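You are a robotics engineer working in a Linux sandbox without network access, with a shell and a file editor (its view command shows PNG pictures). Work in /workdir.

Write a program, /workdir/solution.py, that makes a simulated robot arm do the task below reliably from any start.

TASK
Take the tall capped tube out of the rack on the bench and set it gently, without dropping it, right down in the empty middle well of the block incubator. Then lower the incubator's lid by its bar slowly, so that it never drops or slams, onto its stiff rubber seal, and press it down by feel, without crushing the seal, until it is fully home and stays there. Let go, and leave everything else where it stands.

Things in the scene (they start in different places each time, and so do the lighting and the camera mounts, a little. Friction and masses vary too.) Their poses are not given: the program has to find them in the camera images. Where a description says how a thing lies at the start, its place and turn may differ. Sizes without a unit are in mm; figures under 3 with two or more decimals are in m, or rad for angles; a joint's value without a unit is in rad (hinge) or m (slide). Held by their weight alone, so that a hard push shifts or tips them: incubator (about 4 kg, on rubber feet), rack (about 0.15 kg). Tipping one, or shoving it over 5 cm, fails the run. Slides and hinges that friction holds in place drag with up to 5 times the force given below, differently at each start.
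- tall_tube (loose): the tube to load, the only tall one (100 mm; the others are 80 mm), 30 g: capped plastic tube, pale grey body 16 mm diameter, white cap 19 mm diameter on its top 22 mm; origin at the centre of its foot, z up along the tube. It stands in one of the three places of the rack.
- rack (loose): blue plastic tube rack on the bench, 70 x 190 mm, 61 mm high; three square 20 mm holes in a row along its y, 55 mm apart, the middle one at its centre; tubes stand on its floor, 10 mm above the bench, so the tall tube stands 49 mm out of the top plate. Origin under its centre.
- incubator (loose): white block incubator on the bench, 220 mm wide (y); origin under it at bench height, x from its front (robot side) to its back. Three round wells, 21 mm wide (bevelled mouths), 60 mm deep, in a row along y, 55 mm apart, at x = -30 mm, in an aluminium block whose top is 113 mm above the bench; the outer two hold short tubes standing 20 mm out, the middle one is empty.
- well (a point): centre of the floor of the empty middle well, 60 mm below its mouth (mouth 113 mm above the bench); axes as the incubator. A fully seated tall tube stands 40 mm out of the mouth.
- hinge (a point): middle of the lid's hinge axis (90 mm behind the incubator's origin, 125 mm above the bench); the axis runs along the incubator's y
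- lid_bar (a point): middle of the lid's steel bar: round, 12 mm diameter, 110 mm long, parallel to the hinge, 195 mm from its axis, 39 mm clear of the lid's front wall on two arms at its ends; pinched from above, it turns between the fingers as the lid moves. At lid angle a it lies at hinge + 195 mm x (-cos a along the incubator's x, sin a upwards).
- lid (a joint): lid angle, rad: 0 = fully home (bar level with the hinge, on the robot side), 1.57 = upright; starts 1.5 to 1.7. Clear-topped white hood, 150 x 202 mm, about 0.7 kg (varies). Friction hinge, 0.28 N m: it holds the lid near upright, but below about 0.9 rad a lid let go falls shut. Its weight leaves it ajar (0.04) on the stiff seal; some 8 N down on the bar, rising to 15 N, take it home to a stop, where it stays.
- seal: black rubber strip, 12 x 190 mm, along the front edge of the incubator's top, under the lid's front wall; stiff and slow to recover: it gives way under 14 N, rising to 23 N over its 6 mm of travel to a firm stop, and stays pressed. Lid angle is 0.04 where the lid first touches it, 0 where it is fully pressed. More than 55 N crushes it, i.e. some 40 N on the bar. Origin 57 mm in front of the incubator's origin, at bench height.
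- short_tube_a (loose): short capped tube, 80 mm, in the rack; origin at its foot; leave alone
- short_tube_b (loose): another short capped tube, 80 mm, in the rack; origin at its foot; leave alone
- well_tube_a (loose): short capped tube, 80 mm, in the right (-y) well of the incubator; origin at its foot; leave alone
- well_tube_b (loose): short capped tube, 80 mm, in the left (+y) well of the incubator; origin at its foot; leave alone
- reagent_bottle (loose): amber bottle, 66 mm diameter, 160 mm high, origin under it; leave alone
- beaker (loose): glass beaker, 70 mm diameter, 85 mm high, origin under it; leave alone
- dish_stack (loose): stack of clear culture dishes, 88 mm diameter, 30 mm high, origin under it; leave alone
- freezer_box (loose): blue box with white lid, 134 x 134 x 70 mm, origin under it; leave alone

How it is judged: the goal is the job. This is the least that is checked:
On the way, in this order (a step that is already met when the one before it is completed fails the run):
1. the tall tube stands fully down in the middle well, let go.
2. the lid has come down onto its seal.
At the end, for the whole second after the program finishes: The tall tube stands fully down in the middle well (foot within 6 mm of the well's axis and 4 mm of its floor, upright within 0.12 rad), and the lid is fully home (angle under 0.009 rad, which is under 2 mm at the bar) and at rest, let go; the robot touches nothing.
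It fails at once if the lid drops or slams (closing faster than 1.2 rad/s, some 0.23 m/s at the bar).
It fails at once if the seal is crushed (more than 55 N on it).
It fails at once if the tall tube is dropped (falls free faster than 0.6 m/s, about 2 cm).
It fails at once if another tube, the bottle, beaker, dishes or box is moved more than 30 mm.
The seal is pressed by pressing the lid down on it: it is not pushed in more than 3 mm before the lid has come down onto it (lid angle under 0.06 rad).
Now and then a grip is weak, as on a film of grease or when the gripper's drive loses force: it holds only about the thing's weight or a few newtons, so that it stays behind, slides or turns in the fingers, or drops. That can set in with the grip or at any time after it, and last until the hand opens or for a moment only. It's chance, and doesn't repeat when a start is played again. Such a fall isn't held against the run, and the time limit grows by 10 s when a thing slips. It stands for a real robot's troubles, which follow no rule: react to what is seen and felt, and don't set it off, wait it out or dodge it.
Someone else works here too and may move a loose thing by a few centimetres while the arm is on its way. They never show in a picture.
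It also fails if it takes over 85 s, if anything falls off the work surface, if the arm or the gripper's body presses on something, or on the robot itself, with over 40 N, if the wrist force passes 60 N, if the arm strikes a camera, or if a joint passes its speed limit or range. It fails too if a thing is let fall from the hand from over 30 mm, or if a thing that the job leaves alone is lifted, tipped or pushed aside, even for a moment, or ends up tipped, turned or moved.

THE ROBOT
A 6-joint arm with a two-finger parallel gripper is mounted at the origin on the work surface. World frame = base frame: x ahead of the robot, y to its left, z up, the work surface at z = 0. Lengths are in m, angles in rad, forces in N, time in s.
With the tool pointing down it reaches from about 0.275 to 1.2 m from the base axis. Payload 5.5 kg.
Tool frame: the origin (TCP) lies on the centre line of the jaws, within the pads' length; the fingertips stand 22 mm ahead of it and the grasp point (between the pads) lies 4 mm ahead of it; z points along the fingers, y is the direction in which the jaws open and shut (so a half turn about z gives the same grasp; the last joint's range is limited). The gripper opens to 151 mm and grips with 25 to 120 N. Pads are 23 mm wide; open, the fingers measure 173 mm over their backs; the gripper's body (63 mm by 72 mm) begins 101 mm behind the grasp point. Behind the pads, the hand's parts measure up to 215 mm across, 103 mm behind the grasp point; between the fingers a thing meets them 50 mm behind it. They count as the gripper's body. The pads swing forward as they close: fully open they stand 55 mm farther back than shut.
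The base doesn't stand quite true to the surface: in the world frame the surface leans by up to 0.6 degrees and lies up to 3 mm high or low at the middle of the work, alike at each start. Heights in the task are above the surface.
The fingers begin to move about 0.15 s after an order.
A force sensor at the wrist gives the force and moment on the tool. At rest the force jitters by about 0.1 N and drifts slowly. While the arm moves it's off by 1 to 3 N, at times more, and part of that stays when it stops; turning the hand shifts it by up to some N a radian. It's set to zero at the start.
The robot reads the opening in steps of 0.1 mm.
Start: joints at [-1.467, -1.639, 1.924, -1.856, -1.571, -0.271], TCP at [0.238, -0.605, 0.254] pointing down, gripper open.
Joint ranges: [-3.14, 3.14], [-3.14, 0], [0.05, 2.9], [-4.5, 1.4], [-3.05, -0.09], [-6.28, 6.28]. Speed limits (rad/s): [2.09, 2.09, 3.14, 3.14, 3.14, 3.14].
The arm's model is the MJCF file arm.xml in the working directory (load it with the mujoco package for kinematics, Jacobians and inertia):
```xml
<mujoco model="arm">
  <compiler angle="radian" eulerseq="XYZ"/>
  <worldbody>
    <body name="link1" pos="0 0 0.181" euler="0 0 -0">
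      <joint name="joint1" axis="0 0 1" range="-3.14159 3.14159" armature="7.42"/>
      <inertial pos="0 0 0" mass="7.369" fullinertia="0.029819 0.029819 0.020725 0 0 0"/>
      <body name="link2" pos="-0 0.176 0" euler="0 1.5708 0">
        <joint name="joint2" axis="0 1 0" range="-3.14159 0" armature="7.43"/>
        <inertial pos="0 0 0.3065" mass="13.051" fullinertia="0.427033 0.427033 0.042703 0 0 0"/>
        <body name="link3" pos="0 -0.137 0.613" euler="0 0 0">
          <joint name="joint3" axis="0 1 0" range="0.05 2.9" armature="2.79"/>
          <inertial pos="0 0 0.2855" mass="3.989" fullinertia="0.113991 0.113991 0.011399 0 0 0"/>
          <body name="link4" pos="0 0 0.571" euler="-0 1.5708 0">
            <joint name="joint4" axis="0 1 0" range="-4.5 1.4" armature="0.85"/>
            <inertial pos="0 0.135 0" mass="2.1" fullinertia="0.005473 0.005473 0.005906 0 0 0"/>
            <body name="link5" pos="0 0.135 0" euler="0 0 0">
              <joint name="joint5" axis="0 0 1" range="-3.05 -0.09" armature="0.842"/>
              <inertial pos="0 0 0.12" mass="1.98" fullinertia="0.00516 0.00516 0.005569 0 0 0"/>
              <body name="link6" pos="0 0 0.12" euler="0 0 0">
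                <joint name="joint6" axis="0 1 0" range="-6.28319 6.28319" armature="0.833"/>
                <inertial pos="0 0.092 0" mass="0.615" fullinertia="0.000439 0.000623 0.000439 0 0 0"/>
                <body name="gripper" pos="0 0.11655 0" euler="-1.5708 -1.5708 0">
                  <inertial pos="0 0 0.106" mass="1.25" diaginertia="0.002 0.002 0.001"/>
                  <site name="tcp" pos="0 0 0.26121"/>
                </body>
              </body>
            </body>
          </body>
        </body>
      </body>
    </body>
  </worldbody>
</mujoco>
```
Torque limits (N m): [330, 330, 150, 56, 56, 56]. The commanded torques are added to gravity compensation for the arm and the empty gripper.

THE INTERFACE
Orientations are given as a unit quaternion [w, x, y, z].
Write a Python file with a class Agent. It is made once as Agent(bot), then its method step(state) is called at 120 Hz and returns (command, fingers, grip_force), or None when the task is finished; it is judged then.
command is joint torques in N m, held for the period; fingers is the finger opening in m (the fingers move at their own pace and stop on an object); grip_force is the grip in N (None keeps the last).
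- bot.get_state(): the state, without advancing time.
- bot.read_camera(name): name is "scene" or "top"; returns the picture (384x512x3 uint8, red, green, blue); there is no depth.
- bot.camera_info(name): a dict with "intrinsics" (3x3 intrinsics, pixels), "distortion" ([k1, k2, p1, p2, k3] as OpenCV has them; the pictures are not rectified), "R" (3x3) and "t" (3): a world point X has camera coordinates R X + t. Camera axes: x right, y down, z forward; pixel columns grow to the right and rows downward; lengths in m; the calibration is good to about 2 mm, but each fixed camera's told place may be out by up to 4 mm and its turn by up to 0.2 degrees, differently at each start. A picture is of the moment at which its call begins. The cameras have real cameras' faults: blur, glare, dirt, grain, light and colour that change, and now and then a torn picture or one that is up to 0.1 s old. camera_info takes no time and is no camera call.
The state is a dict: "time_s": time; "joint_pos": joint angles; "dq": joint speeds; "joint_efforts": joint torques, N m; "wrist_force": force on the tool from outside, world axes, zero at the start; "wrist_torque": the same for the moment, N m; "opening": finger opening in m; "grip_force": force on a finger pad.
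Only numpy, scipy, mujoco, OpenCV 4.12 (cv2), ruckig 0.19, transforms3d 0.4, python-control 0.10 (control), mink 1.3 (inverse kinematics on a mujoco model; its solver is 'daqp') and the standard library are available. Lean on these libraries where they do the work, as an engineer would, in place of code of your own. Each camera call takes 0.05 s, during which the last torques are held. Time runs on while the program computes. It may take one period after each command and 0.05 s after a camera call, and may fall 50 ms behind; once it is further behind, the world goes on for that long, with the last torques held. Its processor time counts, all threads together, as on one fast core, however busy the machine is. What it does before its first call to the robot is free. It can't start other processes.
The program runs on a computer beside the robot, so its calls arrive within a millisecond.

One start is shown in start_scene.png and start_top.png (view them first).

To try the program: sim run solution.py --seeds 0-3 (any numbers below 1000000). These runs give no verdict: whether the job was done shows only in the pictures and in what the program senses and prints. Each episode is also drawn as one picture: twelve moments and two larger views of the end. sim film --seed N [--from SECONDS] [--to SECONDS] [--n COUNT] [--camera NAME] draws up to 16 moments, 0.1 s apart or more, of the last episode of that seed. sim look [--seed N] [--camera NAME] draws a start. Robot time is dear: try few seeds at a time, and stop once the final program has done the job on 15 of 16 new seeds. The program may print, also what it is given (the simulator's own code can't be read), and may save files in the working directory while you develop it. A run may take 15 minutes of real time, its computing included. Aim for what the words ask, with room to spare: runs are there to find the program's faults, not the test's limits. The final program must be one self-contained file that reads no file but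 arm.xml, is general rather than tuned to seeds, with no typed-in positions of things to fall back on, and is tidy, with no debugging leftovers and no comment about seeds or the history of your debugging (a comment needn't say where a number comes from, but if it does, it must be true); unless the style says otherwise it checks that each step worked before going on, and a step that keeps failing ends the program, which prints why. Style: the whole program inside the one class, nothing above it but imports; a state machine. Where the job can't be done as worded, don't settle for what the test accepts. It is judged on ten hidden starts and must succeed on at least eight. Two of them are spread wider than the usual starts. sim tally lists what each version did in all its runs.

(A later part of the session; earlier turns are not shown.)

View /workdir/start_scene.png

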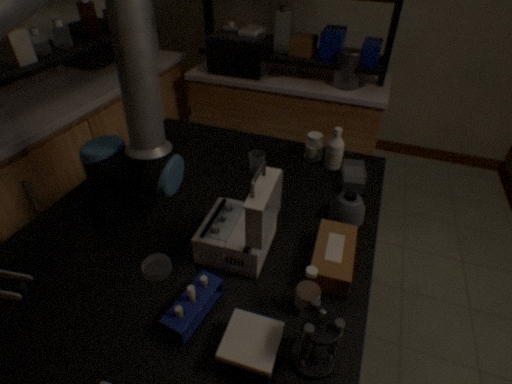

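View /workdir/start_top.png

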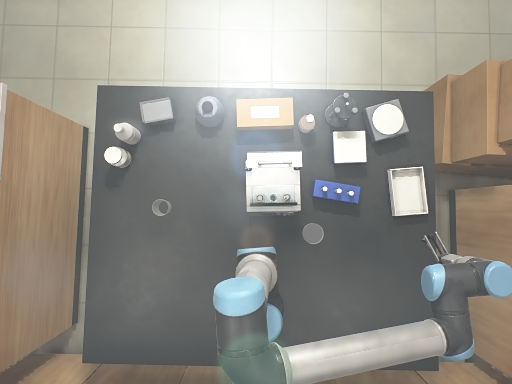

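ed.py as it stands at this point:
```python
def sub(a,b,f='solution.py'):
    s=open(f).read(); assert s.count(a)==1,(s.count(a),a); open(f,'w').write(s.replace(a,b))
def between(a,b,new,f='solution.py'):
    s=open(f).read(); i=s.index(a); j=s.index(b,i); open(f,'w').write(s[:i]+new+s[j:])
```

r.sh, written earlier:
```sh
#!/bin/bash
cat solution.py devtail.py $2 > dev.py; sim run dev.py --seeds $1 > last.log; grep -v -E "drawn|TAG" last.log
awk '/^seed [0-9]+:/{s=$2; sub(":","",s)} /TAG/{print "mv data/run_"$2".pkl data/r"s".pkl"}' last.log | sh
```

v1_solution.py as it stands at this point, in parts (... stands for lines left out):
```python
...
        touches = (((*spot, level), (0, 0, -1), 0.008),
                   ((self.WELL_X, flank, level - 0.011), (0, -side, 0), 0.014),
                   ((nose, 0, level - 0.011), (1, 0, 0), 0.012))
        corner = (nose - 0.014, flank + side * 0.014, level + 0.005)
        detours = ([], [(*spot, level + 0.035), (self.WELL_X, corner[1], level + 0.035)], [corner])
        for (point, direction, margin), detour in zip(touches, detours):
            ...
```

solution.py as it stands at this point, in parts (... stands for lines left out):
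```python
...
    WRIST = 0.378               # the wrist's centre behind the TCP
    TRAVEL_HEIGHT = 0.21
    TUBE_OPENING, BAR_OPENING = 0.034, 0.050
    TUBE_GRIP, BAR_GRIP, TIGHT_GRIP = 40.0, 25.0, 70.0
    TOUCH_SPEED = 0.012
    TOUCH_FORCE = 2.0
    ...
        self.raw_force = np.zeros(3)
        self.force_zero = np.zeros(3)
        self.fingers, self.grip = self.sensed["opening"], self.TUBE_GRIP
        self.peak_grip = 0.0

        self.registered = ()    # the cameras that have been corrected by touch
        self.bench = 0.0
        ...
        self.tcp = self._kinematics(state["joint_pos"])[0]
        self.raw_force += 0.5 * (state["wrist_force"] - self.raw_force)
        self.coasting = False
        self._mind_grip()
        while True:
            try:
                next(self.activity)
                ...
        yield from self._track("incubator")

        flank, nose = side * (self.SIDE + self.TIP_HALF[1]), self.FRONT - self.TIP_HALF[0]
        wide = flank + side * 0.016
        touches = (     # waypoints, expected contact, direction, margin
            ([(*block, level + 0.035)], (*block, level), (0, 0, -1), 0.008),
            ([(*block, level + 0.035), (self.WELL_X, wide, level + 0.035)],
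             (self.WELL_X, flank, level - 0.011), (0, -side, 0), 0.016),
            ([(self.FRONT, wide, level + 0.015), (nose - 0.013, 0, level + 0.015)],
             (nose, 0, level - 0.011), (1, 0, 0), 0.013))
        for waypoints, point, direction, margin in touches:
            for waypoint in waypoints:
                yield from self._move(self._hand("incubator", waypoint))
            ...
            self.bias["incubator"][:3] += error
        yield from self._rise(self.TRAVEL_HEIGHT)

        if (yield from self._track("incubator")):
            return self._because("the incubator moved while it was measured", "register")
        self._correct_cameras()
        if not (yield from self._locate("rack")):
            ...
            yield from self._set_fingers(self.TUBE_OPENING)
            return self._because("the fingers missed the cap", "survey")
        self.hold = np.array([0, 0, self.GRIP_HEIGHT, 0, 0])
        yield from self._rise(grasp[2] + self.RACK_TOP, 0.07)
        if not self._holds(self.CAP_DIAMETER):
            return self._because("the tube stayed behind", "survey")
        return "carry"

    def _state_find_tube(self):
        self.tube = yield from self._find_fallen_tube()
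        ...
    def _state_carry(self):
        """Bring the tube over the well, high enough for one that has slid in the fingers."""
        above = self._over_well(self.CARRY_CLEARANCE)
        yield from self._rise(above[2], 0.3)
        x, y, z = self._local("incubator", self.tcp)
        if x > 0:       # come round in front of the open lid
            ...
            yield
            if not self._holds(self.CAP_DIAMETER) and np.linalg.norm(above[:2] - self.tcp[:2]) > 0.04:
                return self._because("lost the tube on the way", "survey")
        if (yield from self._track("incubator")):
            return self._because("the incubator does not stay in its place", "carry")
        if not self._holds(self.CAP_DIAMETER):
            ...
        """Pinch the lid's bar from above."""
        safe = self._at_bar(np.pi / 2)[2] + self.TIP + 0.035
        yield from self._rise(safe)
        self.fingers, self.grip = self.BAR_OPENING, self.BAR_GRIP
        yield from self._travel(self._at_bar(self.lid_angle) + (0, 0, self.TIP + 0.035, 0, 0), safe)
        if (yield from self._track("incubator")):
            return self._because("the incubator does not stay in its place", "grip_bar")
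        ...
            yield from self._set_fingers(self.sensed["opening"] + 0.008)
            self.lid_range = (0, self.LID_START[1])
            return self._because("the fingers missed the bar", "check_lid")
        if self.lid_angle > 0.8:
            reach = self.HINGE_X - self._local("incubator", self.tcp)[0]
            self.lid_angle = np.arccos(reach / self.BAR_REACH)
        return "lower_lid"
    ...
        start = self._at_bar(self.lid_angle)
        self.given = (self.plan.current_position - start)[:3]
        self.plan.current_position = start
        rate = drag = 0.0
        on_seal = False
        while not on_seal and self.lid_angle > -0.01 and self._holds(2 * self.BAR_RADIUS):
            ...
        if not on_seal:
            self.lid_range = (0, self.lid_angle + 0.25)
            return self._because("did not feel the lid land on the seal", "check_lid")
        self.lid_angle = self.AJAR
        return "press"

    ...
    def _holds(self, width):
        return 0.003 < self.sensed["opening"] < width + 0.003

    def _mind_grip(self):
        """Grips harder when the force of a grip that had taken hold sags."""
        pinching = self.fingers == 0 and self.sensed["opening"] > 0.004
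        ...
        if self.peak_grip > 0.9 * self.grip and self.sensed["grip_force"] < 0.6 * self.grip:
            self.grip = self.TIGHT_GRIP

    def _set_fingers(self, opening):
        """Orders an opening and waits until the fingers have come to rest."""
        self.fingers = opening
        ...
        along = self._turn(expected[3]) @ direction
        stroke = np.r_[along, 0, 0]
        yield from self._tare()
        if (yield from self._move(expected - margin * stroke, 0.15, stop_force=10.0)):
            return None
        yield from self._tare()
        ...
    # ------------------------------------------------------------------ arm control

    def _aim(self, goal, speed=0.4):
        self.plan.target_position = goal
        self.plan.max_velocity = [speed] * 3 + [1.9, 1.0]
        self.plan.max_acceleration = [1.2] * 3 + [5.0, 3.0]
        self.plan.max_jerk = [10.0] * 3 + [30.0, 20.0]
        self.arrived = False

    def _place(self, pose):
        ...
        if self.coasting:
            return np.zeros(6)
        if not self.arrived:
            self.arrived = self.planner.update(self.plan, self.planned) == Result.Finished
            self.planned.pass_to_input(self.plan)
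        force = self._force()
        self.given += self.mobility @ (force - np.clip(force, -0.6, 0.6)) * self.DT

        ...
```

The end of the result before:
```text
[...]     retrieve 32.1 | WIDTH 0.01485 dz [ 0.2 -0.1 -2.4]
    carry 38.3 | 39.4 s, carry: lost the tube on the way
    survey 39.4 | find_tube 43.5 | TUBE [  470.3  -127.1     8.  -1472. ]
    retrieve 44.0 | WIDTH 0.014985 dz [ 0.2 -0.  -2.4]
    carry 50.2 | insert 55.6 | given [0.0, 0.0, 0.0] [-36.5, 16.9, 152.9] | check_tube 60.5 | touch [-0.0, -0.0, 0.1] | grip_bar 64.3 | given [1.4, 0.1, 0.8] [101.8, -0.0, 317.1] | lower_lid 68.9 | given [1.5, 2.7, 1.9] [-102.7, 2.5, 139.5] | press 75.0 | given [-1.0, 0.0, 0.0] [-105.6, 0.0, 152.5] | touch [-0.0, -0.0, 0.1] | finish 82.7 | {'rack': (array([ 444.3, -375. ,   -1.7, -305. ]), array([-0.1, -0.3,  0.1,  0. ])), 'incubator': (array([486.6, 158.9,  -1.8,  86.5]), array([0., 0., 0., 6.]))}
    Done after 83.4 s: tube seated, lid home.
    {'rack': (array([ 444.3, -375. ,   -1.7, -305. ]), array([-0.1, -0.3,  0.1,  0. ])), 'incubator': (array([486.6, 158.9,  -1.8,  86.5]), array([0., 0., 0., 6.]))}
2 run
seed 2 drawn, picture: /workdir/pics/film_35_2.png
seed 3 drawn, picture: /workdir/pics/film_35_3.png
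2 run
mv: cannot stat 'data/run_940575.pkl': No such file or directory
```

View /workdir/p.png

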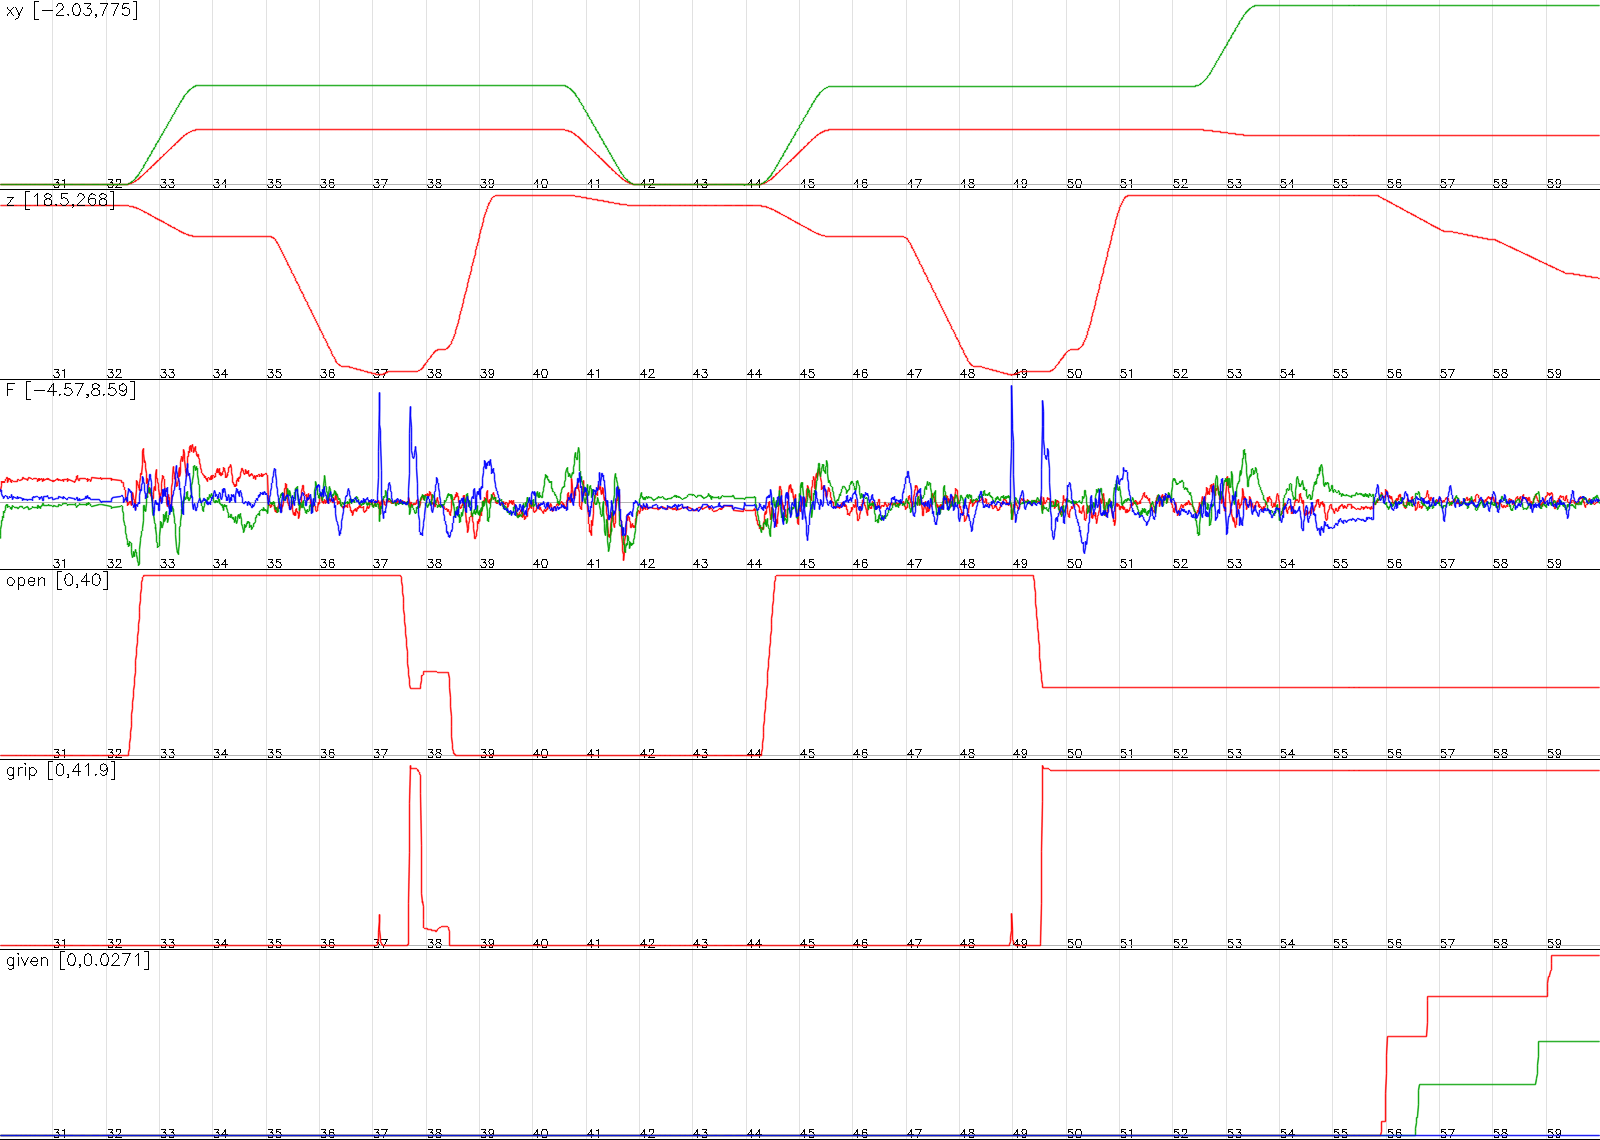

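```bash
cd /workdir; cat > e9.py <<'E'
from ed import *
between('    def _mind_grip','    def _set_fingers','')
sub('        self._mind_grip()\n','')
sub('        self.peak_grip = 0.0\n','')
sub('TUBE_GRIP, BAR_GRIP, TIGHT_GRIP = 40.0, 25.0, 70.0','TUBE_GRIP, BAR_GRIP = 40.0, 25.0')
sub('''        self.plan.target_position = goal
''','''        there = np.abs(goal - np.array(self.plan.current_position)) < 1e-5
        self.plan.target_position = np.where(there, self.plan.current_position, goal)
''')
sub('''[30.0, 20.0]
        self.arrived = False''','''[30.0, 20.0]
        self.arrived = there.all() and not any(self.plan.current_velocity)''')
sub('''            self.arrived = self.planner.update(self.plan, self.planned) == Result.Finished
            self.planned.pass_to_input(self.plan)
''','''            result = self.planner.update(self.plan, self.planned)
            self.planned.pass_to_input(self.plan)
            if result == Result.Finished:
                self._halt()
''')
sub('''        yield from self._rise(grasp[2] + self.RACK_TOP, 0.07)
        if not self._holds(self.CAP_DIAMETER):
            return self._because("the tube stayed behind", "survey")
        return "carry"
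''','''        weak = 0
        for _ in self._rise(grasp[2] + self.RACK_TOP - self.RACK_FLOOR, 0.07):
            yield
            weak = weak + 1 if self.sensed["grip_force"] < 0.6 * self.grip else 0
            if weak * self.DT > 0.1:
                return self._because("the grip on the tube gave way", "put_back")
        return "carry"

    def _state_put_back(self):
        """Set a badly held tube down again in the rack, for a fresh grip."""
        self._halt()
        if self._holds(self.CAP_DIAMETER):
            down = self._hand("rack", (0, self.slot, self.RACK_FLOOR + self.GRIP_HEIGHT))
            yield from self._move(down, 0.04, stop_force=4.0, along=(0, 0, -1))
        held = self._holds(self.CAP_DIAMETER)
        if not held:
            yield from self._rise(self.tcp[2] + 0.01)
        yield from self._set_fingers(self.TUBE_OPENING)
        return "pick" if held else "survey"
''')
between('        yield from self._rise(above[2], 0.3)','        if (yield from self._track("incubator")):\n            return self._because("the incubator does not stay in its place", "carry")','''        x, y, _ = self._local("incubator", self.tcp)
        round_the_lid = [self._hand("incubator", (self.WELL_X, y, above[2]), self.hold[3])] if x > 0 else []
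        for goal in (*round_the_lid, above):
            for _ in self._travel(goal, above[2]):
                yield
                if not self._holds(self.CAP_DIAMETER) and np.linalg.norm(above[:2] - self.tcp[:2]) > 0.04:
                    return self._because("lost the tube on the way", "survey")
''')
between('        rate = drag = 0.0','        self.lid_angle = self.AJAR','''        rate = drag = borne = 0.0       # borne: for how long the seal has been felt
        while borne < 0.08 and self.lid_angle > 0.01 and self.sensed["opening"] > 0.003:
            rate = min(rate + 0.8 * self.DT, np.clip(1.6 * (self.lid_angle - 0.08), 0.06, 0.42))
            self.lid_angle -= rate * self.DT
            tangent = turn @ (np.sin(self.lid_angle), 0, np.cos(self.lid_angle))
            self.mobility = 0.0004 * (np.eye(3) - np.outer(tangent, tangent))
            self._place(self._at_bar(self.lid_angle))
            yield
            load = self._force() @ tangent
            drag += (load - drag) * self.DT / 0.8
            borne = borne + self.DT if self.lid_angle < 0.2 and load > max(drag + 5, 5.5) else 0.0
            if load > 22 or np.linalg.norm(self._force()) > 35:
                break
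        self._halt()
        yield from self._set_fingers(max(self.sensed["opening"], 0.01) + 0.008)
        self._stiffen()
        yield from self._rise(self.tcp[2] + 0.06, 0.12)
        if borne < 0.08:
            self.lid_range = (0, min(self.lid_angle + 0.7, self.LID_START[1]))
            return self._because("did not feel the lid land on the seal", "check_lid")
''')
sub('''        self.fingers, self.grip = self.BAR_OPENING, self.BAR_GRIP
''','''        upright = self.lid_angle > 0.8      # lower down, the lid's front wall leaves less room
        self.fingers, self.grip = self.BAR_OPENING if upright else 0.028, self.BAR_GRIP
''')
sub('''        if self.lid_angle > 0.8:
            reach''','''        if upright:
            reach''')
sub('margin * stroke, 0.15, stop_force=10.0','margin * stroke, 0.07, stop_force=6.0')
between('        touches = (     #','        for waypoints, point','''        high, low = level + 0.035, level + 0.008
        touches = (     # waypoints, expected contact, direction, margin
            ([(*block, high)], (*block, level), (0, 0, -1), 0.008),
            ([(*block, high), (self.WELL_X, wide, high), (self.WELL_X, wide, low)],
             (self.WELL_X, flank, level - 0.011), (0, -side, 0), 0.014),
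            ([(self.WELL_X, wide, low), (nose - 0.013, flank, low), (nose - 0.013, 0, low)],
             (nose, 0, level - 0.011), (1, 0, 0), 0.013))
''')
sub('side * 0.016','side * 0.014')
E
python e9.py; ./r.sh 2 drop.py; cat solution.py
```

```text
seed 2: stopped at 85.00 s: out of time (85.0 s, 1.16 s of it while the program computed)
  peaks (forces smoothed over 0.04 s; joint_speed as a share of its limit): {'wrist_N': 8.54, 'joint_speed': 0.76}
  printed:
    register 1.9 | touch [0.0, 0.0, -2.1] | touch [-0.0, -0.2, 0.0] | touch [-4.9, 0.4, -0.0] | pick 16.2 | carry 22.0 | 25.8 s, carry: lost the tube over the well
    check_tube 25.8 | 28.5 s, check_tube: the tube does not stand in the well
    touch None | survey 28.5 | find_tube 32.8 | TUBE [ 511.7 -112.2    8.  1472. ]
    retrieve 33.3 | turn_tube 33.3 | WIDTH 0.012285 dz [ 0.5 -0.2 -3.5]
    retrieve 41.2 | WIDTH 0.010665000000000001 dz [ 0.4 -0.2 -1.7]
    48.8 s, retrieve: the cap is at the tube's other end
    retrieve 48.8 | turn_tube 48.8 | WIDTH 0.012285 dz [ 0.4 -0.2 -3.5]
    retrieve 59.1 | WIDTH 0.014985 dz [ 0.1 -0.1 -2.4]
    carry 65.0 | insert 71.8 | given [-0.0, -0.0, 0.0] [-36.5, 16.8, 151.3] | check_tube 76.8 | touch [-0.0, -0.0, 0.1] | grip_bar 80.6 | {'rack': (array([ 547.5, -268.1,   -2.1, -178. ]), array([-0.5, -0.4,  0. , -6. ])), 'incubator': (array([564.8, 144.1,  -2.1, -87.5]), array([ 0.,  0.,  0., -3.]))}
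1 run
import cv2
import mujoco
import numpy as np
from ruckig import InputParameter, OutputParameter, Result, Ruckig, Synchronization
from scipy.spatial.transform import Rotation


class Agent:
    """Loads the tall tube into the incubator's middle well and closes the lid.

    A state machine: every `_state_*` method is a generator that yields once per control
    period and returns the name of the next state. Things are found by fitting their edges
    in the pictures; the cameras' mounting errors are taken out by touching the incubator.

    A hand pose is (x, y, z, yaw, pitch) of the TCP. At zero yaw and pitch the fingers point
    down and the jaws move along y. A thing's pose is (x, y, z, yaw) of its origin.
    """

    DT = 1 / 120
    CAMERAS = ("scene", "top")
    CLEAR_FIT = 1.6             # least edge score of a fit, over that of the poses around it
    MAX_VISITS = 5              # a state entered more often than this ends the program

    # Arm and hand
    BANDWIDTH = 25.0            # rad/s
    TORQUE_LIMIT = np.array([330, 330, 150, 56, 56, 56])
    TIP = 0.022                 # fingertips ahead of the TCP
    TIP_HALF = (0.0115, 0.011)  # half size of the shut fingertips, across and along the jaws
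    WRIST = 0.378               # the wrist's centre behind the TCP
    TRAVEL_HEIGHT = 0.21
    TUBE_OPENING, BAR_OPENING = 0.034, 0.050
    TUBE_GRIP, BAR_GRIP = 40.0, 25.0
    TOUCH_SPEED = 0.012
    TOUCH_FORCE = 2.0

    # Tube and rack
    TUBE_LENGTH = 0.100
    SHORT_LENGTH = 0.080
    TUBE_RADIUS = 0.008
    CAP_DIAMETER = 0.019
    CAP_CENTRE = 0.089
    CAP_READING = 0.0134        # the soft pads read more than this on the cap, less on the body
    GRIP_HEIGHT = 0.091         # TCP above the foot of the held tube
    LEAN = 0.6                  # pitch of the hand that picks up a fallen tube
    LEANING_YAWS = (-1.2, -1.45, -1.7)  # its yaws at the well: leaning past the lid, not into it
    CARRY_CLEARANCE = 0.055     # the carried tube's foot above the well's mouth
    RACK_HALF = (0.035, 0.095)
    RACK_TOP = 0.061
    RACK_FLOOR = 0.010
    SLOTS = (-0.055, 0.0, 0.055)

    # Incubator, in its own frame
    FRONT, BACK, SIDE, DECK, SKIRT = -0.084, 0.122, 0.110, 0.113, 0.009
    WELL_X, WELL_DEPTH = -0.030, 0.060
    SEAL_X, SEAL_HALF, SEAL_TOP = -0.057, (0.006, 0.095), 0.119
    HINGE_X, HINGE_Z = 0.090, 0.125
    LID_LENGTH, LID_SIDE, LID_RIM, LID_ROOF = 0.150, 0.101, -0.005, 0.048
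    BAR_REACH, BAR_RADIUS = 0.195, 0.006
    LID_START = (1.4, 1.8)
    NEARLY_SHUT, AJAR, HOME = 0.2, 0.04, 0.009
    PRESS_FORCE = 27.0

    def __init__(self, bot):
        cv2.setNumThreads(1)
        self.model = mujoco.MjModel.from_xml_path("arm.xml")
        self.model.opt.gravity[:] = 0   # the robot compensates gravity itself
        self.data = mujoco.MjData(self.model)
        self.bot = bot
        self.cameras = {name: bot.camera_info(name) for name in self.CAMERAS}
        self.sensed = bot.get_state()

        self.q_ref = np.array(self.sensed["joint_pos"])
        self.dq_ref = np.zeros(6)
        self.integral = np.zeros(6)
        self.coasting = False
        self.tcp, axes, _ = self._kinematics(self.q_ref)
        self.park = np.r_[self.tcp, np.arctan2(axes[1, 0], axes[0, 0]), 0]
        self.planner = Ruckig(5, self.DT)
        self.plan, self.planned = InputParameter(5), OutputParameter(5)
        self.plan.synchronization = Synchronization.Phase
        self.plan.current_position = self.park
        self._aim(self.park)
        self.mobility = np.zeros((3, 3))    # m/s with which the hand gives way to 1 N
        self.given = np.zeros(3)            # how far it has given way
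        self.raw_force = np.zeros(3)
        self.force_zero = np.zeros(3)
        self.fingers, self.grip = self.sensed["opening"], self.TUBE_GRIP

        self.registered = ()    # the cameras that have been corrected by touch
        self.bench = 0.0
        self.first_pictures = {}
        self.pictures = {}
        self.surveyed = {}      # thing -> camera -> pose at the last survey
        self.seen = {}          # thing -> latest pose according to the scene camera
        self.bias = {}          # thing -> true pose less the scene camera's
        self.slot = None        # y of the tall tube in the rack
        self.tube = None        # pose of its middle if it has fallen, x towards the cap
        self.hold = None        # hand pose about the foot of the upright tube, incubator's axes
        self.lid_angle = np.pi / 2
        self.lid_range = self.LID_START

        self.visits = {}
        self.trouble = ""
        self._enter("survey")

    # ------------------------------------------------------------------ state machine

    def step(self, state):
        self.sensed = state
        self.tcp = self._kinematics(state["joint_pos"])[0]
        self.raw_force += 0.5 * (state["wrist_force"] - self.raw_force)
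        self.coasting = False
        while True:
            try:
                next(self.activity)
                return self._control(), self.fingers, self.grip
            except StopIteration as end:
                if end.value is None:
                    return None
                self._enter(end.value)

    def _enter(self, name):
        self.visits[name] = self.visits.get(name, 0) + 1
        if self.visits[name] > self.MAX_VISITS:
            self.trouble = f"'{name}' keeps failing: {self.trouble}"
            name = "failed"
        self.state = name
        self.activity = getattr(self, "_state_" + name)()

    def _because(self, trouble, next_state):
        """Notes why a step did not work, on the way to the state that deals with it."""
        self.trouble = trouble
        print(f"{self.sensed['time_s']:.1f} s, {self.state}: {trouble}")
        return next_state

    def _state_survey(self):
        """Look at the bench with both cameras, with the arm out of the way."""
        yield from self._travel(self.park)
        for camera in self.CAMERAS:
            self.pictures[camera] = yield from self._photograph(camera, 5)
        if not (yield from self._locate("rack")):
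            return self._because("cannot find the rack", "survey")
        caps = self._tall_caps(self.pictures["scene"])
        if self.registered:
            return "pick" if caps[self.SLOTS.index(self.slot)] > 0.5 else "find_tube"

        if not (yield from self._locate("incubator")):
            return self._because("cannot find the incubator", "survey")
        if caps.max() < np.median(caps) + 0.2:
            return self._because("cannot tell which tube is the tall one", "survey")
        self.slot = self.SLOTS[caps.argmax()]
        self.lid_angle = self._measure_lid(self.pictures, self.surveyed["incubator"])
        self.first_pictures = dict(self.pictures)
        return "register"

    def _state_register(self):
        """Touch the incubator's block, side and front, and correct the cameras by that."""
        self.fingers = 0.0
        side = -np.sign(self._local("incubator", self._pose("rack")[:3])[1])
        level = self.DECK + self.TIP
        block = (self.WELL_X + 0.028, 0)
        yield from self._travel(self._hand("incubator", (self.SEAL_X, 0, level + 0.075)))
        yield from self._track("incubator")

        flank, nose = side * (self.SIDE + self.TIP_HALF[1]), self.FRONT - self.TIP_HALF[0]
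        wide = flank + side * 0.014
        high, low = level + 0.035, level + 0.008
        touches = (     # waypoints, expected contact, direction, margin
            ([(*block, high)], (*block, level), (0, 0, -1), 0.008),
            ([(*block, high), (self.WELL_X, wide, high), (self.WELL_X, wide, low)],
             (self.WELL_X, flank, level - 0.011), (0, -side, 0), 0.014),
            ([(self.WELL_X, wide, low), (nose - 0.013, flank, low), (nose - 0.013, 0, low)],
             (nose, 0, level - 0.011), (1, 0, 0), 0.013))
        for waypoints, point, direction, margin in touches:
            for waypoint in waypoints:
                yield from self._move(self._hand("incubator", waypoint))
            error = yield from self._touch(point, direction, margin)
            if error is None:
                return self._because("the incubator is not where it was seen", "survey")
            self.bias["incubator"][:3] += error
        yield from self._rise(self.TRAVEL_HEIGHT)

        if (yield from self._track("incubator")):
            return self._because("the incubator moved while it was measured", "register")
        self._correct_cameras()
        if not (yield from self._locate("rack")):
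            return self._because("cannot find the rack", "survey")
        return "pick"

    def _state_pick(self):
        """Grip the tall tube by its cap and draw it out of the rack."""
        self.fingers, self.grip = self.TUBE_OPENING, self.TUBE_GRIP
        hover = (0, self.slot, self.TRAVEL_HEIGHT)
        yield from self._travel(self._hand("rack", hover))
        if (yield from self._track("rack")):
            return self._because("the rack does not stay in its place", "pick")

        grasp = self._hand("rack", (0, self.slot, self.RACK_FLOOR + self.GRIP_HEIGHT))
        yield from self._move(grasp + (0, 0, 0.045, 0, 0))
        if (yield from self._track("rack")):
            return self._because("the rack does not stay in its place", "pick")
        yield from self._tare()
        if (yield from self._move(grasp, 0.05, stop_force=3.5)):
            return self._because("met something on the way down to the tube", "survey")
        yield from self._set_fingers(0.0)
        if not self._holds(self.CAP_DIAMETER):
            yield from self._set_fingers(self.TUBE_OPENING)
            return self._because("the fingers missed the cap", "survey")
        self.hold = np.array([0, 0, self.GRIP_HEIGHT, 0, 0])
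        weak = 0
        for _ in self._rise(grasp[2] + self.RACK_TOP - self.RACK_FLOOR, 0.07):
            yield
            weak = weak + 1 if self.sensed["grip_force"] < 0.6 * self.grip else 0
            if weak * self.DT > 0.1:
                return self._because("the grip on the tube gave way", "put_back")
        return "carry"

    def _state_put_back(self):
        """Set a badly held tube down again in the rack, for a fresh grip."""
        self._halt()
        if self._holds(self.CAP_DIAMETER):
            down = self._hand("rack", (0, self.slot, self.RACK_FLOOR + self.GRIP_HEIGHT))
            yield from self._move(down, 0.04, stop_force=4.0, along=(0, 0, -1))
        held = self._holds(self.CAP_DIAMETER)
        if not held:
            yield from self._rise(self.tcp[2] + 0.01)
        yield from self._set_fingers(self.TUBE_OPENING)
        return "pick" if held else "survey"

    def _state_find_tube(self):
        self.tube = yield from self._find_fallen_tube()
        if self.tube is None:
            return self._because("cannot find the tall tube", "survey")
        return "retrieve"

    def _state_retrieve(self):
        """Pick up the fallen tube by its cap, with the hand leaning so that it can turn it upright."""
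        grasp = self._at_fallen_cap(self.tube)
        if not self._has_room(grasp):
            return "turn_tube"
        if not (yield from self._grip_lying_tube(grasp)):
            return self._because("the fingers missed the fallen tube", "survey")
        if self.sensed["opening"] < self.CAP_READING:
            yield from self._set_fingers(self.TUBE_OPENING)
            self.tube[3] -= np.copysign(np.pi, self.tube[3])
            return self._because("the cap is at the tube's other end", "retrieve")
        from_foot = (grasp[:3] - self.tube[:3]) @ self._turn(grasp[3]) + (self.TUBE_LENGTH / 2, 0, 0)
        for yaw in self.LEANING_YAWS:
            self.hold = np.r_[self._turn(yaw) @ self._lean(-np.pi / 2) @ from_foot, yaw, self.LEAN - np.pi / 2]
            if self._has_room(self._over_well(-self.WELL_DEPTH)):
                break
        yield from self._rise(self.tcp[2] + 0.03, 0.1)
        return "carry"

    def _state_turn_tube(self):
        """Turn the fallen tube where it lies, so that the leaning hand has room at its cap."""
        turns = [sign * size for size in np.arange(0.8, 3.2, 0.4) for sign in (1, -1)]
        turned = [np.r_[self.tube[:3], np.angle(np.exp(1j * (self.tube[3] + turn)))] for turn in turns]
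        options = [(turn, tube) for turn, tube in zip(turns, turned) if self._has_room(self._at_fallen_cap(tube))]
        if not options:
            return self._because("no room to pick up the fallen tube", "failed")
        turn, tube = options[0]
        yaw = tube[3] - turn
        yaw -= np.pi * round((yaw + turn / 2) / np.pi)
        if not (yield from self._grip_lying_tube(np.r_[self.tube[:3] + (0, 0, self.TIP - 0.005), yaw, 0])):
            return self._because("the fingers missed the fallen tube", "survey")
        down = np.r_[self.tcp, yaw + turn, 0]
        yield from self._rise(down[2] + 0.035)
        yield from self._move(down + (0, 0, 0.035, 0, 0))
        yield from self._tare()
        yield from self._move(down, 0.04, stop_force=4.0)
        yield from self._set_fingers(self.TUBE_OPENING)
        self.tube = tube
        return "retrieve"

    def _state_carry(self):
        """Bring the tube over the well, high enough for one that has slid in the fingers."""
        above = self._over_well(self.CARRY_CLEARANCE)
        x, y, _ = self._local("incubator", self.tcp)
        round_the_lid = [self._hand("incubator", (self.WELL_X, y, above[2]), self.hold[3])] if x > 0 else []
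        for goal in (*round_the_lid, above):
            for _ in self._travel(goal, above[2]):
                yield
                if not self._holds(self.CAP_DIAMETER) and np.linalg.norm(above[:2] - self.tcp[:2]) > 0.04:
                    return self._because("lost the tube on the way", "survey")
        if (yield from self._track("incubator")):
< truncated lines 300-673 >
...o["distortion"]
        flat *= 1 + r2 * (k1 + r2 * (k2 + r2 * k3))
        return (flat * np.diag(info["intrinsics"])[:2] + info["intrinsics"][:2, 2]).astype(np.float32)

    @staticmethod
    def _sample(image, pixels):
        return cv2.remap(image, pixels, None, cv2.INTER_LINEAR, borderMode=cv2.BORDER_REPLICATE)

    @staticmethod
    def _gradients(picture, thing):
        """Channels: d/du of brightness and blueness, then d/dv of both."""
        mix = np.array([[0.1 if thing == "rack" else 0.33] * 3, [-0.7, 0, 0.7]])
        smooth = cv2.GaussianBlur(cv2.transform(picture, mix), (0, 0), 0.6)
        return np.dstack([cv2.Scharr(smooth, -1, 1, 0), cv2.Scharr(smooth, -1, 0, 1)])

    def _edges(self, thing, camera, pose):
        """The edges of a thing that a camera sees, as pairs of points in the thing's frame."""
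        near_x, near_y, _ = np.sign((self._eye(camera) - pose[:3]) @ self._turn(pose[3]))
        if thing == "rack":
            x, y, z = near_x * self.RACK_HALF[0], near_y * self.RACK_HALF[1], self.RACK_TOP
            lines = [[(x, y, z), (x, -y, z), (-x, -y, z), (-x, y, z), (x, y, z)]]
            if camera == "scene":
                lines += [[(-x, y, z), (-x, y, 0), (x, y, 0)]]
        elif thing == "tube":
            sight = (self._eye(camera) - pose[:3]) @ self._turn(pose[3])
            across = np.cross(sight, (1, 0, 0))
            across *= self.TUBE_RADIUS / np.linalg.norm(across)
            end = np.array([self.TUBE_LENGTH / 2, 0, 0])
            lines = [[end + across, end - across, -end - across, -end + across, end + across]]
        else:
            front, back, y, z = self.FRONT, self.BACK, near_y * self.SIDE, self.DECK
            x0, x1 = self.SEAL_X - self.SEAL_HALF[0], self.SEAL_X + self.SEAL_HALF[0]
            end, top = self.SEAL_HALF[1], self.SEAL_TOP
            flank = [(0.075, y, z), (front, y, z), (front, y, self.SKIRT), (back, y, self.SKIRT), (back, y, z)]
            if camera == "scene" and self.lid_angle < 1.3:
                lines = [flank, *self._lid_edges(self.lid_angle, near_y)]
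            elif camera == "scene":
                lines = [flank, [(front, y, z), (front, -y, z), (-0.02, -y, z)],
                         [(x0, -end, top), (x0, end, top)], [(x1, -end, z), (x1, end, z)]]
            else:
                lines = [[(0.07, y, z), (front, y, z), (front, -y, z), (0.07, -y, z)],
                         [(x0, -end, top), (x0, end, top), (x1, end, top), (x1, -end, top), (x0, -end, top)]]
        return np.array([pair for line in lines for pair in zip(line, line[1:])])

    def _lid_edges(self, angle, near_side):
        y, length, rim, roof = near_side * self.LID_SIDE, self.LID_LENGTH, self.LID_RIM, self.LID_ROOF
        outline = (((0.02, y, rim), (length, y, rim)), ((0, y, roof), (length, y, roof)),
                   ((length, y, rim), (length, y, roof)), ((length, y, roof), (length, -y, roof)),
                   ((0.03, -y, roof), (length, -y, roof)))
        return [[self._lid_point(angle, *point) for point in edge] for edge in outline]

    def _edge_scores(self, camera, gradients, edges, shifts=((0, 0),)):
        """How well world edges lie on the picture's edges, for each of some shifts in x and y."""
        along = np.linspace(0.08, 0.92, 12)[:, None]
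        points = edges[:, :1] * (1 - along) + edges[:, 1:] * along
        pixels = self._project(camera, points)
        slopes = [(self._project(camera, points + nudge) - pixels).ravel() / 0.01
                  for nudge in ((0.01, 0, 0), (0, 0.01, 0))]
        shifted = np.float32(shifts) @ np.array(slopes) + pixels.ravel()
        samples = self._sample(gradients, shifted.reshape(len(shifts), -1, 2))
        means = cv2.resize(samples, (len(edges), len(shifts)), interpolation=cv2.INTER_AREA)
        run = pixels[:, -1] - pixels[:, 0]
        flux = means[..., :2] * run[:, 1:] - means[..., 2:] * run[:, :1]
        return np.sqrt(np.hypot(flux[..., 0], flux[..., 1])).sum(axis=1)

    def _fit(self, thing, camera, gradients, pose, reach, swing):
        """Coarse-to-fine search for the best pose near a guess. Returns pose, score and contrast."""
        edges = self._edges(thing, camera, pose)
        typical = None
        for reach, step, swing, turn in ((reach, 0.003, swing, 0.04), (0.004, 0.001, 0.036, 0.012),
                                         (0.0012, 0.0003, 0.009, 0.003)):
            offsets = np.arange(-round(reach / step), round(reach / step) + 1) * step
            shifts = np.dstack(np.meshgrid(offsets, offsets)).reshape(-1, 2)
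            yaws = np.arange(-round(swing / turn), round(swing / turn) + 1) * turn
            scores = np.array([
                self._edge_scores(camera, gradients, self._world(pose + (0, 0, 0, yaw), edges), shifts)
                for yaw in yaws])
            i, j = np.unravel_index(scores.argmax(), scores.shape)
            pose = pose + (*shifts[j], 0, yaws[i])
            typical = typical or np.median(scores) + 1.0
        return pose, scores.max(), scores.max() / typical

    def _strips(self, images, height, half, rim, yaws, count):
        """The best (response, pose) pairs of a bright level rectangle, over all the work area.

        With images from several cameras, it has to show in all of them.
        """
        cell = 0.005
        x, y = np.meshgrid(np.arange(0.15, 0.95, cell), np.arange(-0.75, 0.75, cell), indexing="ij")
        places = np.dstack([x, y, np.full_like(x, self.bench + height)])
        plans = [self._sample(image, self._project(camera, places)) for camera, image in images.items()]
        size = 2 * int(np.hypot(half[0] + rim, half[1] + rim) / cell) + 1
        fine = (np.arange(3 * size) - (3 * size - 1) / 2) * cell / 3
        grid = np.dstack(np.meshgrid(fine, fine, indexing="ij"))
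        responses = []
        for yaw in yaws:
            beyond = np.abs(grid @ self._turn(yaw)[:2, :2]) - half
            beyond = np.maximum(beyond[..., 0], beyond[..., 1])
            inner, outer = beyond < 0, (beyond >= 0) & (beyond < rim)
            kernel = cv2.resize(np.float32(inner / inner.sum() - outer / outer.sum()) * 9, (size, size),
                                interpolation=cv2.INTER_AREA)
            responses.append(np.prod([np.maximum(cv2.filter2D(plan, -1, kernel), 0) for plan in plans], axis=0))
        responses = np.array(responses)
        pixels = self._project("scene", places)
        in_view = np.all((pixels > 0) & (pixels < self.pictures["scene"].shape[1::-1]), axis=2)
        best = responses.max(axis=0) * in_view
        strips = []
        for _ in range(count):
            i, j = np.unravel_index(best.argmax(), best.shape)
            strips.append((best[i, j], np.r_[places[i, j], yaws[responses[:, i, j].argmax()]]))
            best[np.hypot(x - x[i, j], y - y[i, j]) < 0.08] = 0
        return strips

    def _guesses(self, thing, camera):
        """Rough poses of the rack, from its blue, or of the incubator, from its black seal."""
        picture = self.pictures[camera]
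        if thing == "rack":
            blue = np.maximum(picture[..., 2] - picture[..., 0], 0)
            strips = self._strips({camera: blue}, self.RACK_TOP, self.RACK_HALF, 0.02,
                                  np.arange(-1.56, 1.56, 0.12), 2)
            origin = (0, 0, -self.RACK_TOP)
        else:
            dark = cv2.morphologyEx(picture[..., 1], cv2.MORPH_BLACKHAT, np.ones((7, 7)))
            strips = self._strips({camera: dark}, self.SEAL_TOP, self.SEAL_HALF, 0.012,
                                  np.arange(-1.0, 1.01, 0.0625), 2)
            origin = (-self.SEAL_X, 0, -self.SEAL_TOP)
        return [np.r_[self._world(pose, origin), pose[3]] for _, pose in strips]

    def _locate(self, thing):
        """Finds the rack or the incubator in the survey's pictures. Returns whether it did."""
        gradients = {camera: self._gradients(picture, thing) for camera, picture in self.pictures.items()}
        found, best = None, 0.0
        for camera in self.CAMERAS:
            yield from self._coast()
            for guess in self._guesses(thing, camera):
                yield from self._coast()
                scene, score, contrast = self._fit(thing, "scene", gradients["scene"], guess, 0.045, 0.4)
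                top, top_score, top_contrast = self._fit(thing, "top", gradients["top"], scene, 0.036, 0.08)
                poses = {"scene": scene}
                if top_contrast > self.CLEAR_FIT and np.all(np.abs(top - scene) < (0.02, 0.028, 1, 0.06)):
                    poses["top"] = top      # unless glare has wiped it out of that picture
                if contrast > self.CLEAR_FIT and score * top_score > best:
                    found, best = poses, score * top_score
        if found:
            self.surveyed[thing], self.seen[thing] = found, found["scene"]
            self.bias[thing] = self._triangulate(thing, found) - found["scene"]
        return found is not None

    def _track(self, thing):
        """Looks whether a thing has been moved, and if two pictures agree on that, follows it."""
        old, fits = self.seen[thing], []
        tolerance = (0.003, 0.003, 1, 0.05) if thing == "rack" else (0.005, 0.006, 1, 0.06)
        for count in (3, 5):
            picture = yield from self._photograph("scene", count)
            yield from self._coast()
            gradients = self._gradients(picture, thing)
            pose, score, contrast = self._fit(thing, "scene", gradients, old, 0.07, 0.32)
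            unmoved = self._edge_scores("scene", gradients, self._world(old, self._edges(thing, "scene", old)))[0]
            yield from self._wait(0.05)
            if contrast < self.CLEAR_FIT or score < 1.15 * unmoved or np.all(np.abs(pose - old) < tolerance):
                return False
            fits.append(pose)
        if np.any(np.abs(fits[0] - fits[1]) > 2 * np.array(tolerance)):
            return False
        print(f"The {thing} has been moved by {1000 * np.linalg.norm(pose[:2] - old[:2]):.0f} mm.")
        self.seen[thing] = pose
        return True

    def _find_fallen_tube(self):
        """The pose of the middle of a lying tube that the first pictures lack, x towards its cap."""
        news = {}
        for camera, picture in self.pictures.items():
            now, before = (cv2.morphologyEx(np.log(cv2.GaussianBlur(image[..., 0], (0, 0), 0.8) + 20),
                                            cv2.MORPH_TOPHAT, np.ones((13, 13)))
                           for image in (picture, self.first_pictures[camera]))
            news[camera] = np.maximum(now - cv2.dilate(before, np.ones((3, 3))), 0)
        strips = []
        for level in (0, self.RACK_TOP, self.DECK):
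            yield from self._coast()
            strips += self._strips(news, level + self.TUBE_RADIUS, (self.TUBE_LENGTH / 2, self.TUBE_RADIUS),
                                   0.012, np.arange(-1.55, 1.56, 0.1), 1)
        response, guess = max(strips, key=lambda strip: strip[0])
        if response < 0.003:
            return None
        poses = {camera: self._fit("tube", camera, self._gradients(picture, "tube"), guess, 0.009, 0.12)[0]
                 for camera, picture in self.pictures.items()}
        ends = [[(end * x, y, 0) for x in np.linspace(0.03, 0.047, 6) for y in np.linspace(-0.012, 0.012, 9)]
                for end in (1, -1)]
        ahead, behind = sum(self._sample(news[camera], self._project(camera, self._world(pose, ends))).sum(axis=1)
                            for camera, pose in poses.items())
        tube = self._triangulate("tube", poses)
        if behind > ahead:
            tube[3] -= np.copysign(np.pi, tube[3])
        return tube

    def _landmark(self, thing):
        """The point of a thing that its edges pin down best."""
        return np.array({"rack": (0, 0, self.RACK_TOP), "incubator": (self.WELL_X, 0, self.DECK),
                         "tube": (0, 0, 0)}[thing])

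    def _sight_line(self, thing, camera, pose):
        line = self._world(pose, self._landmark(thing)) - self._eye(camera)
        return line / np.linalg.norm(line)

    def _triangulate(self, thing, poses):
        """One pose from the cameras' poses of a thing, and the height that those assume."""
        landmark = self._landmark(thing)
        weight = 1.0 if self.registered else 2.0
        rows, values = [[(0, 0, weight)]], [[weight * (poses["scene"][2] + landmark[2])]]
        for camera, pose in poses.items():
            if camera in (self.registered or self.CAMERAS):
                line = self._sight_line(thing, camera, pose)
                rows.append(np.eye(3) - np.outer(line, line))
                values.append(rows[-1] @ self._eye(camera))
        point = np.linalg.lstsq(np.vstack(rows), np.concatenate(values), rcond=None)[0]
        yaw = poses.get("top", poses["scene"])[3]
        return np.r_[point - self._turn(yaw) @ landmark, yaw]

    def _correct_cameras(self):
        """Turns each camera's model so that it sees the incubator where it was felt."""
        poses = self.surveyed["incubator"]
        shift = np.r_[self.bias["incubator"][:3], 0]
        felt = poses["scene"] + self.bias["incubator"]
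        for camera, pose in poses.items():
            error = np.cross(self._sight_line("incubator", camera, felt), self._sight_line("incubator", camera, pose))
            turn = self.cameras[camera]["R"] @ Rotation.from_rotvec(error).as_matrix()
            self.cameras[camera] = dict(self.cameras[camera], R=turn, t=-turn @ self._eye(camera))
        self.seen["incubator"] = self.seen["incubator"] + shift
        self.bias["incubator"] -= shift
        self.bench, self.registered = felt[2], tuple(poses)

    def _tall_caps(self, picture):
        """Per hole of the rack, how clearly a cap shows at the tall tube's height (short caps = 1)."""
        red = np.log(picture[..., 0] + 8)
        spots = cv2.GaussianBlur(red, (0, 0), 1.5) - cv2.GaussianBlur(red, (0, 0), 4.0)
        play = (-0.002, 0, 0.002)
        tops = [[(dx, slot + dy, self.RACK_FLOOR + length) for dx in play for dy in play]
                for length in (self.TUBE_LENGTH, self.SHORT_LENGTH) for slot in self.SLOTS]
        scores = self._sample(spots, self._project("scene", self._world(self.seen["rack"], tops))).max(axis=1)
        return scores[:3] / max(np.median(scores[3:]), 0.02)

    def _measure_lid(self, pictures, poses):
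        """The angle, within `lid_range`, at which the lid's outline fits the pictures best."""
        angles = np.arange(*self.lid_range, 0.01)
        scores = np.zeros(len(angles))
        for camera, pose in poses.items():
            gradients = self._gradients(pictures[camera], "incubator")
            near_side = np.sign(self._local("incubator", self._eye(camera))[1])
            scores += [self._edge_scores(camera, gradients, self._world(pose, self._lid_edges(angle, near_side)))[0]
                       for angle in angles]
        return angles[scores.argmax()]
```

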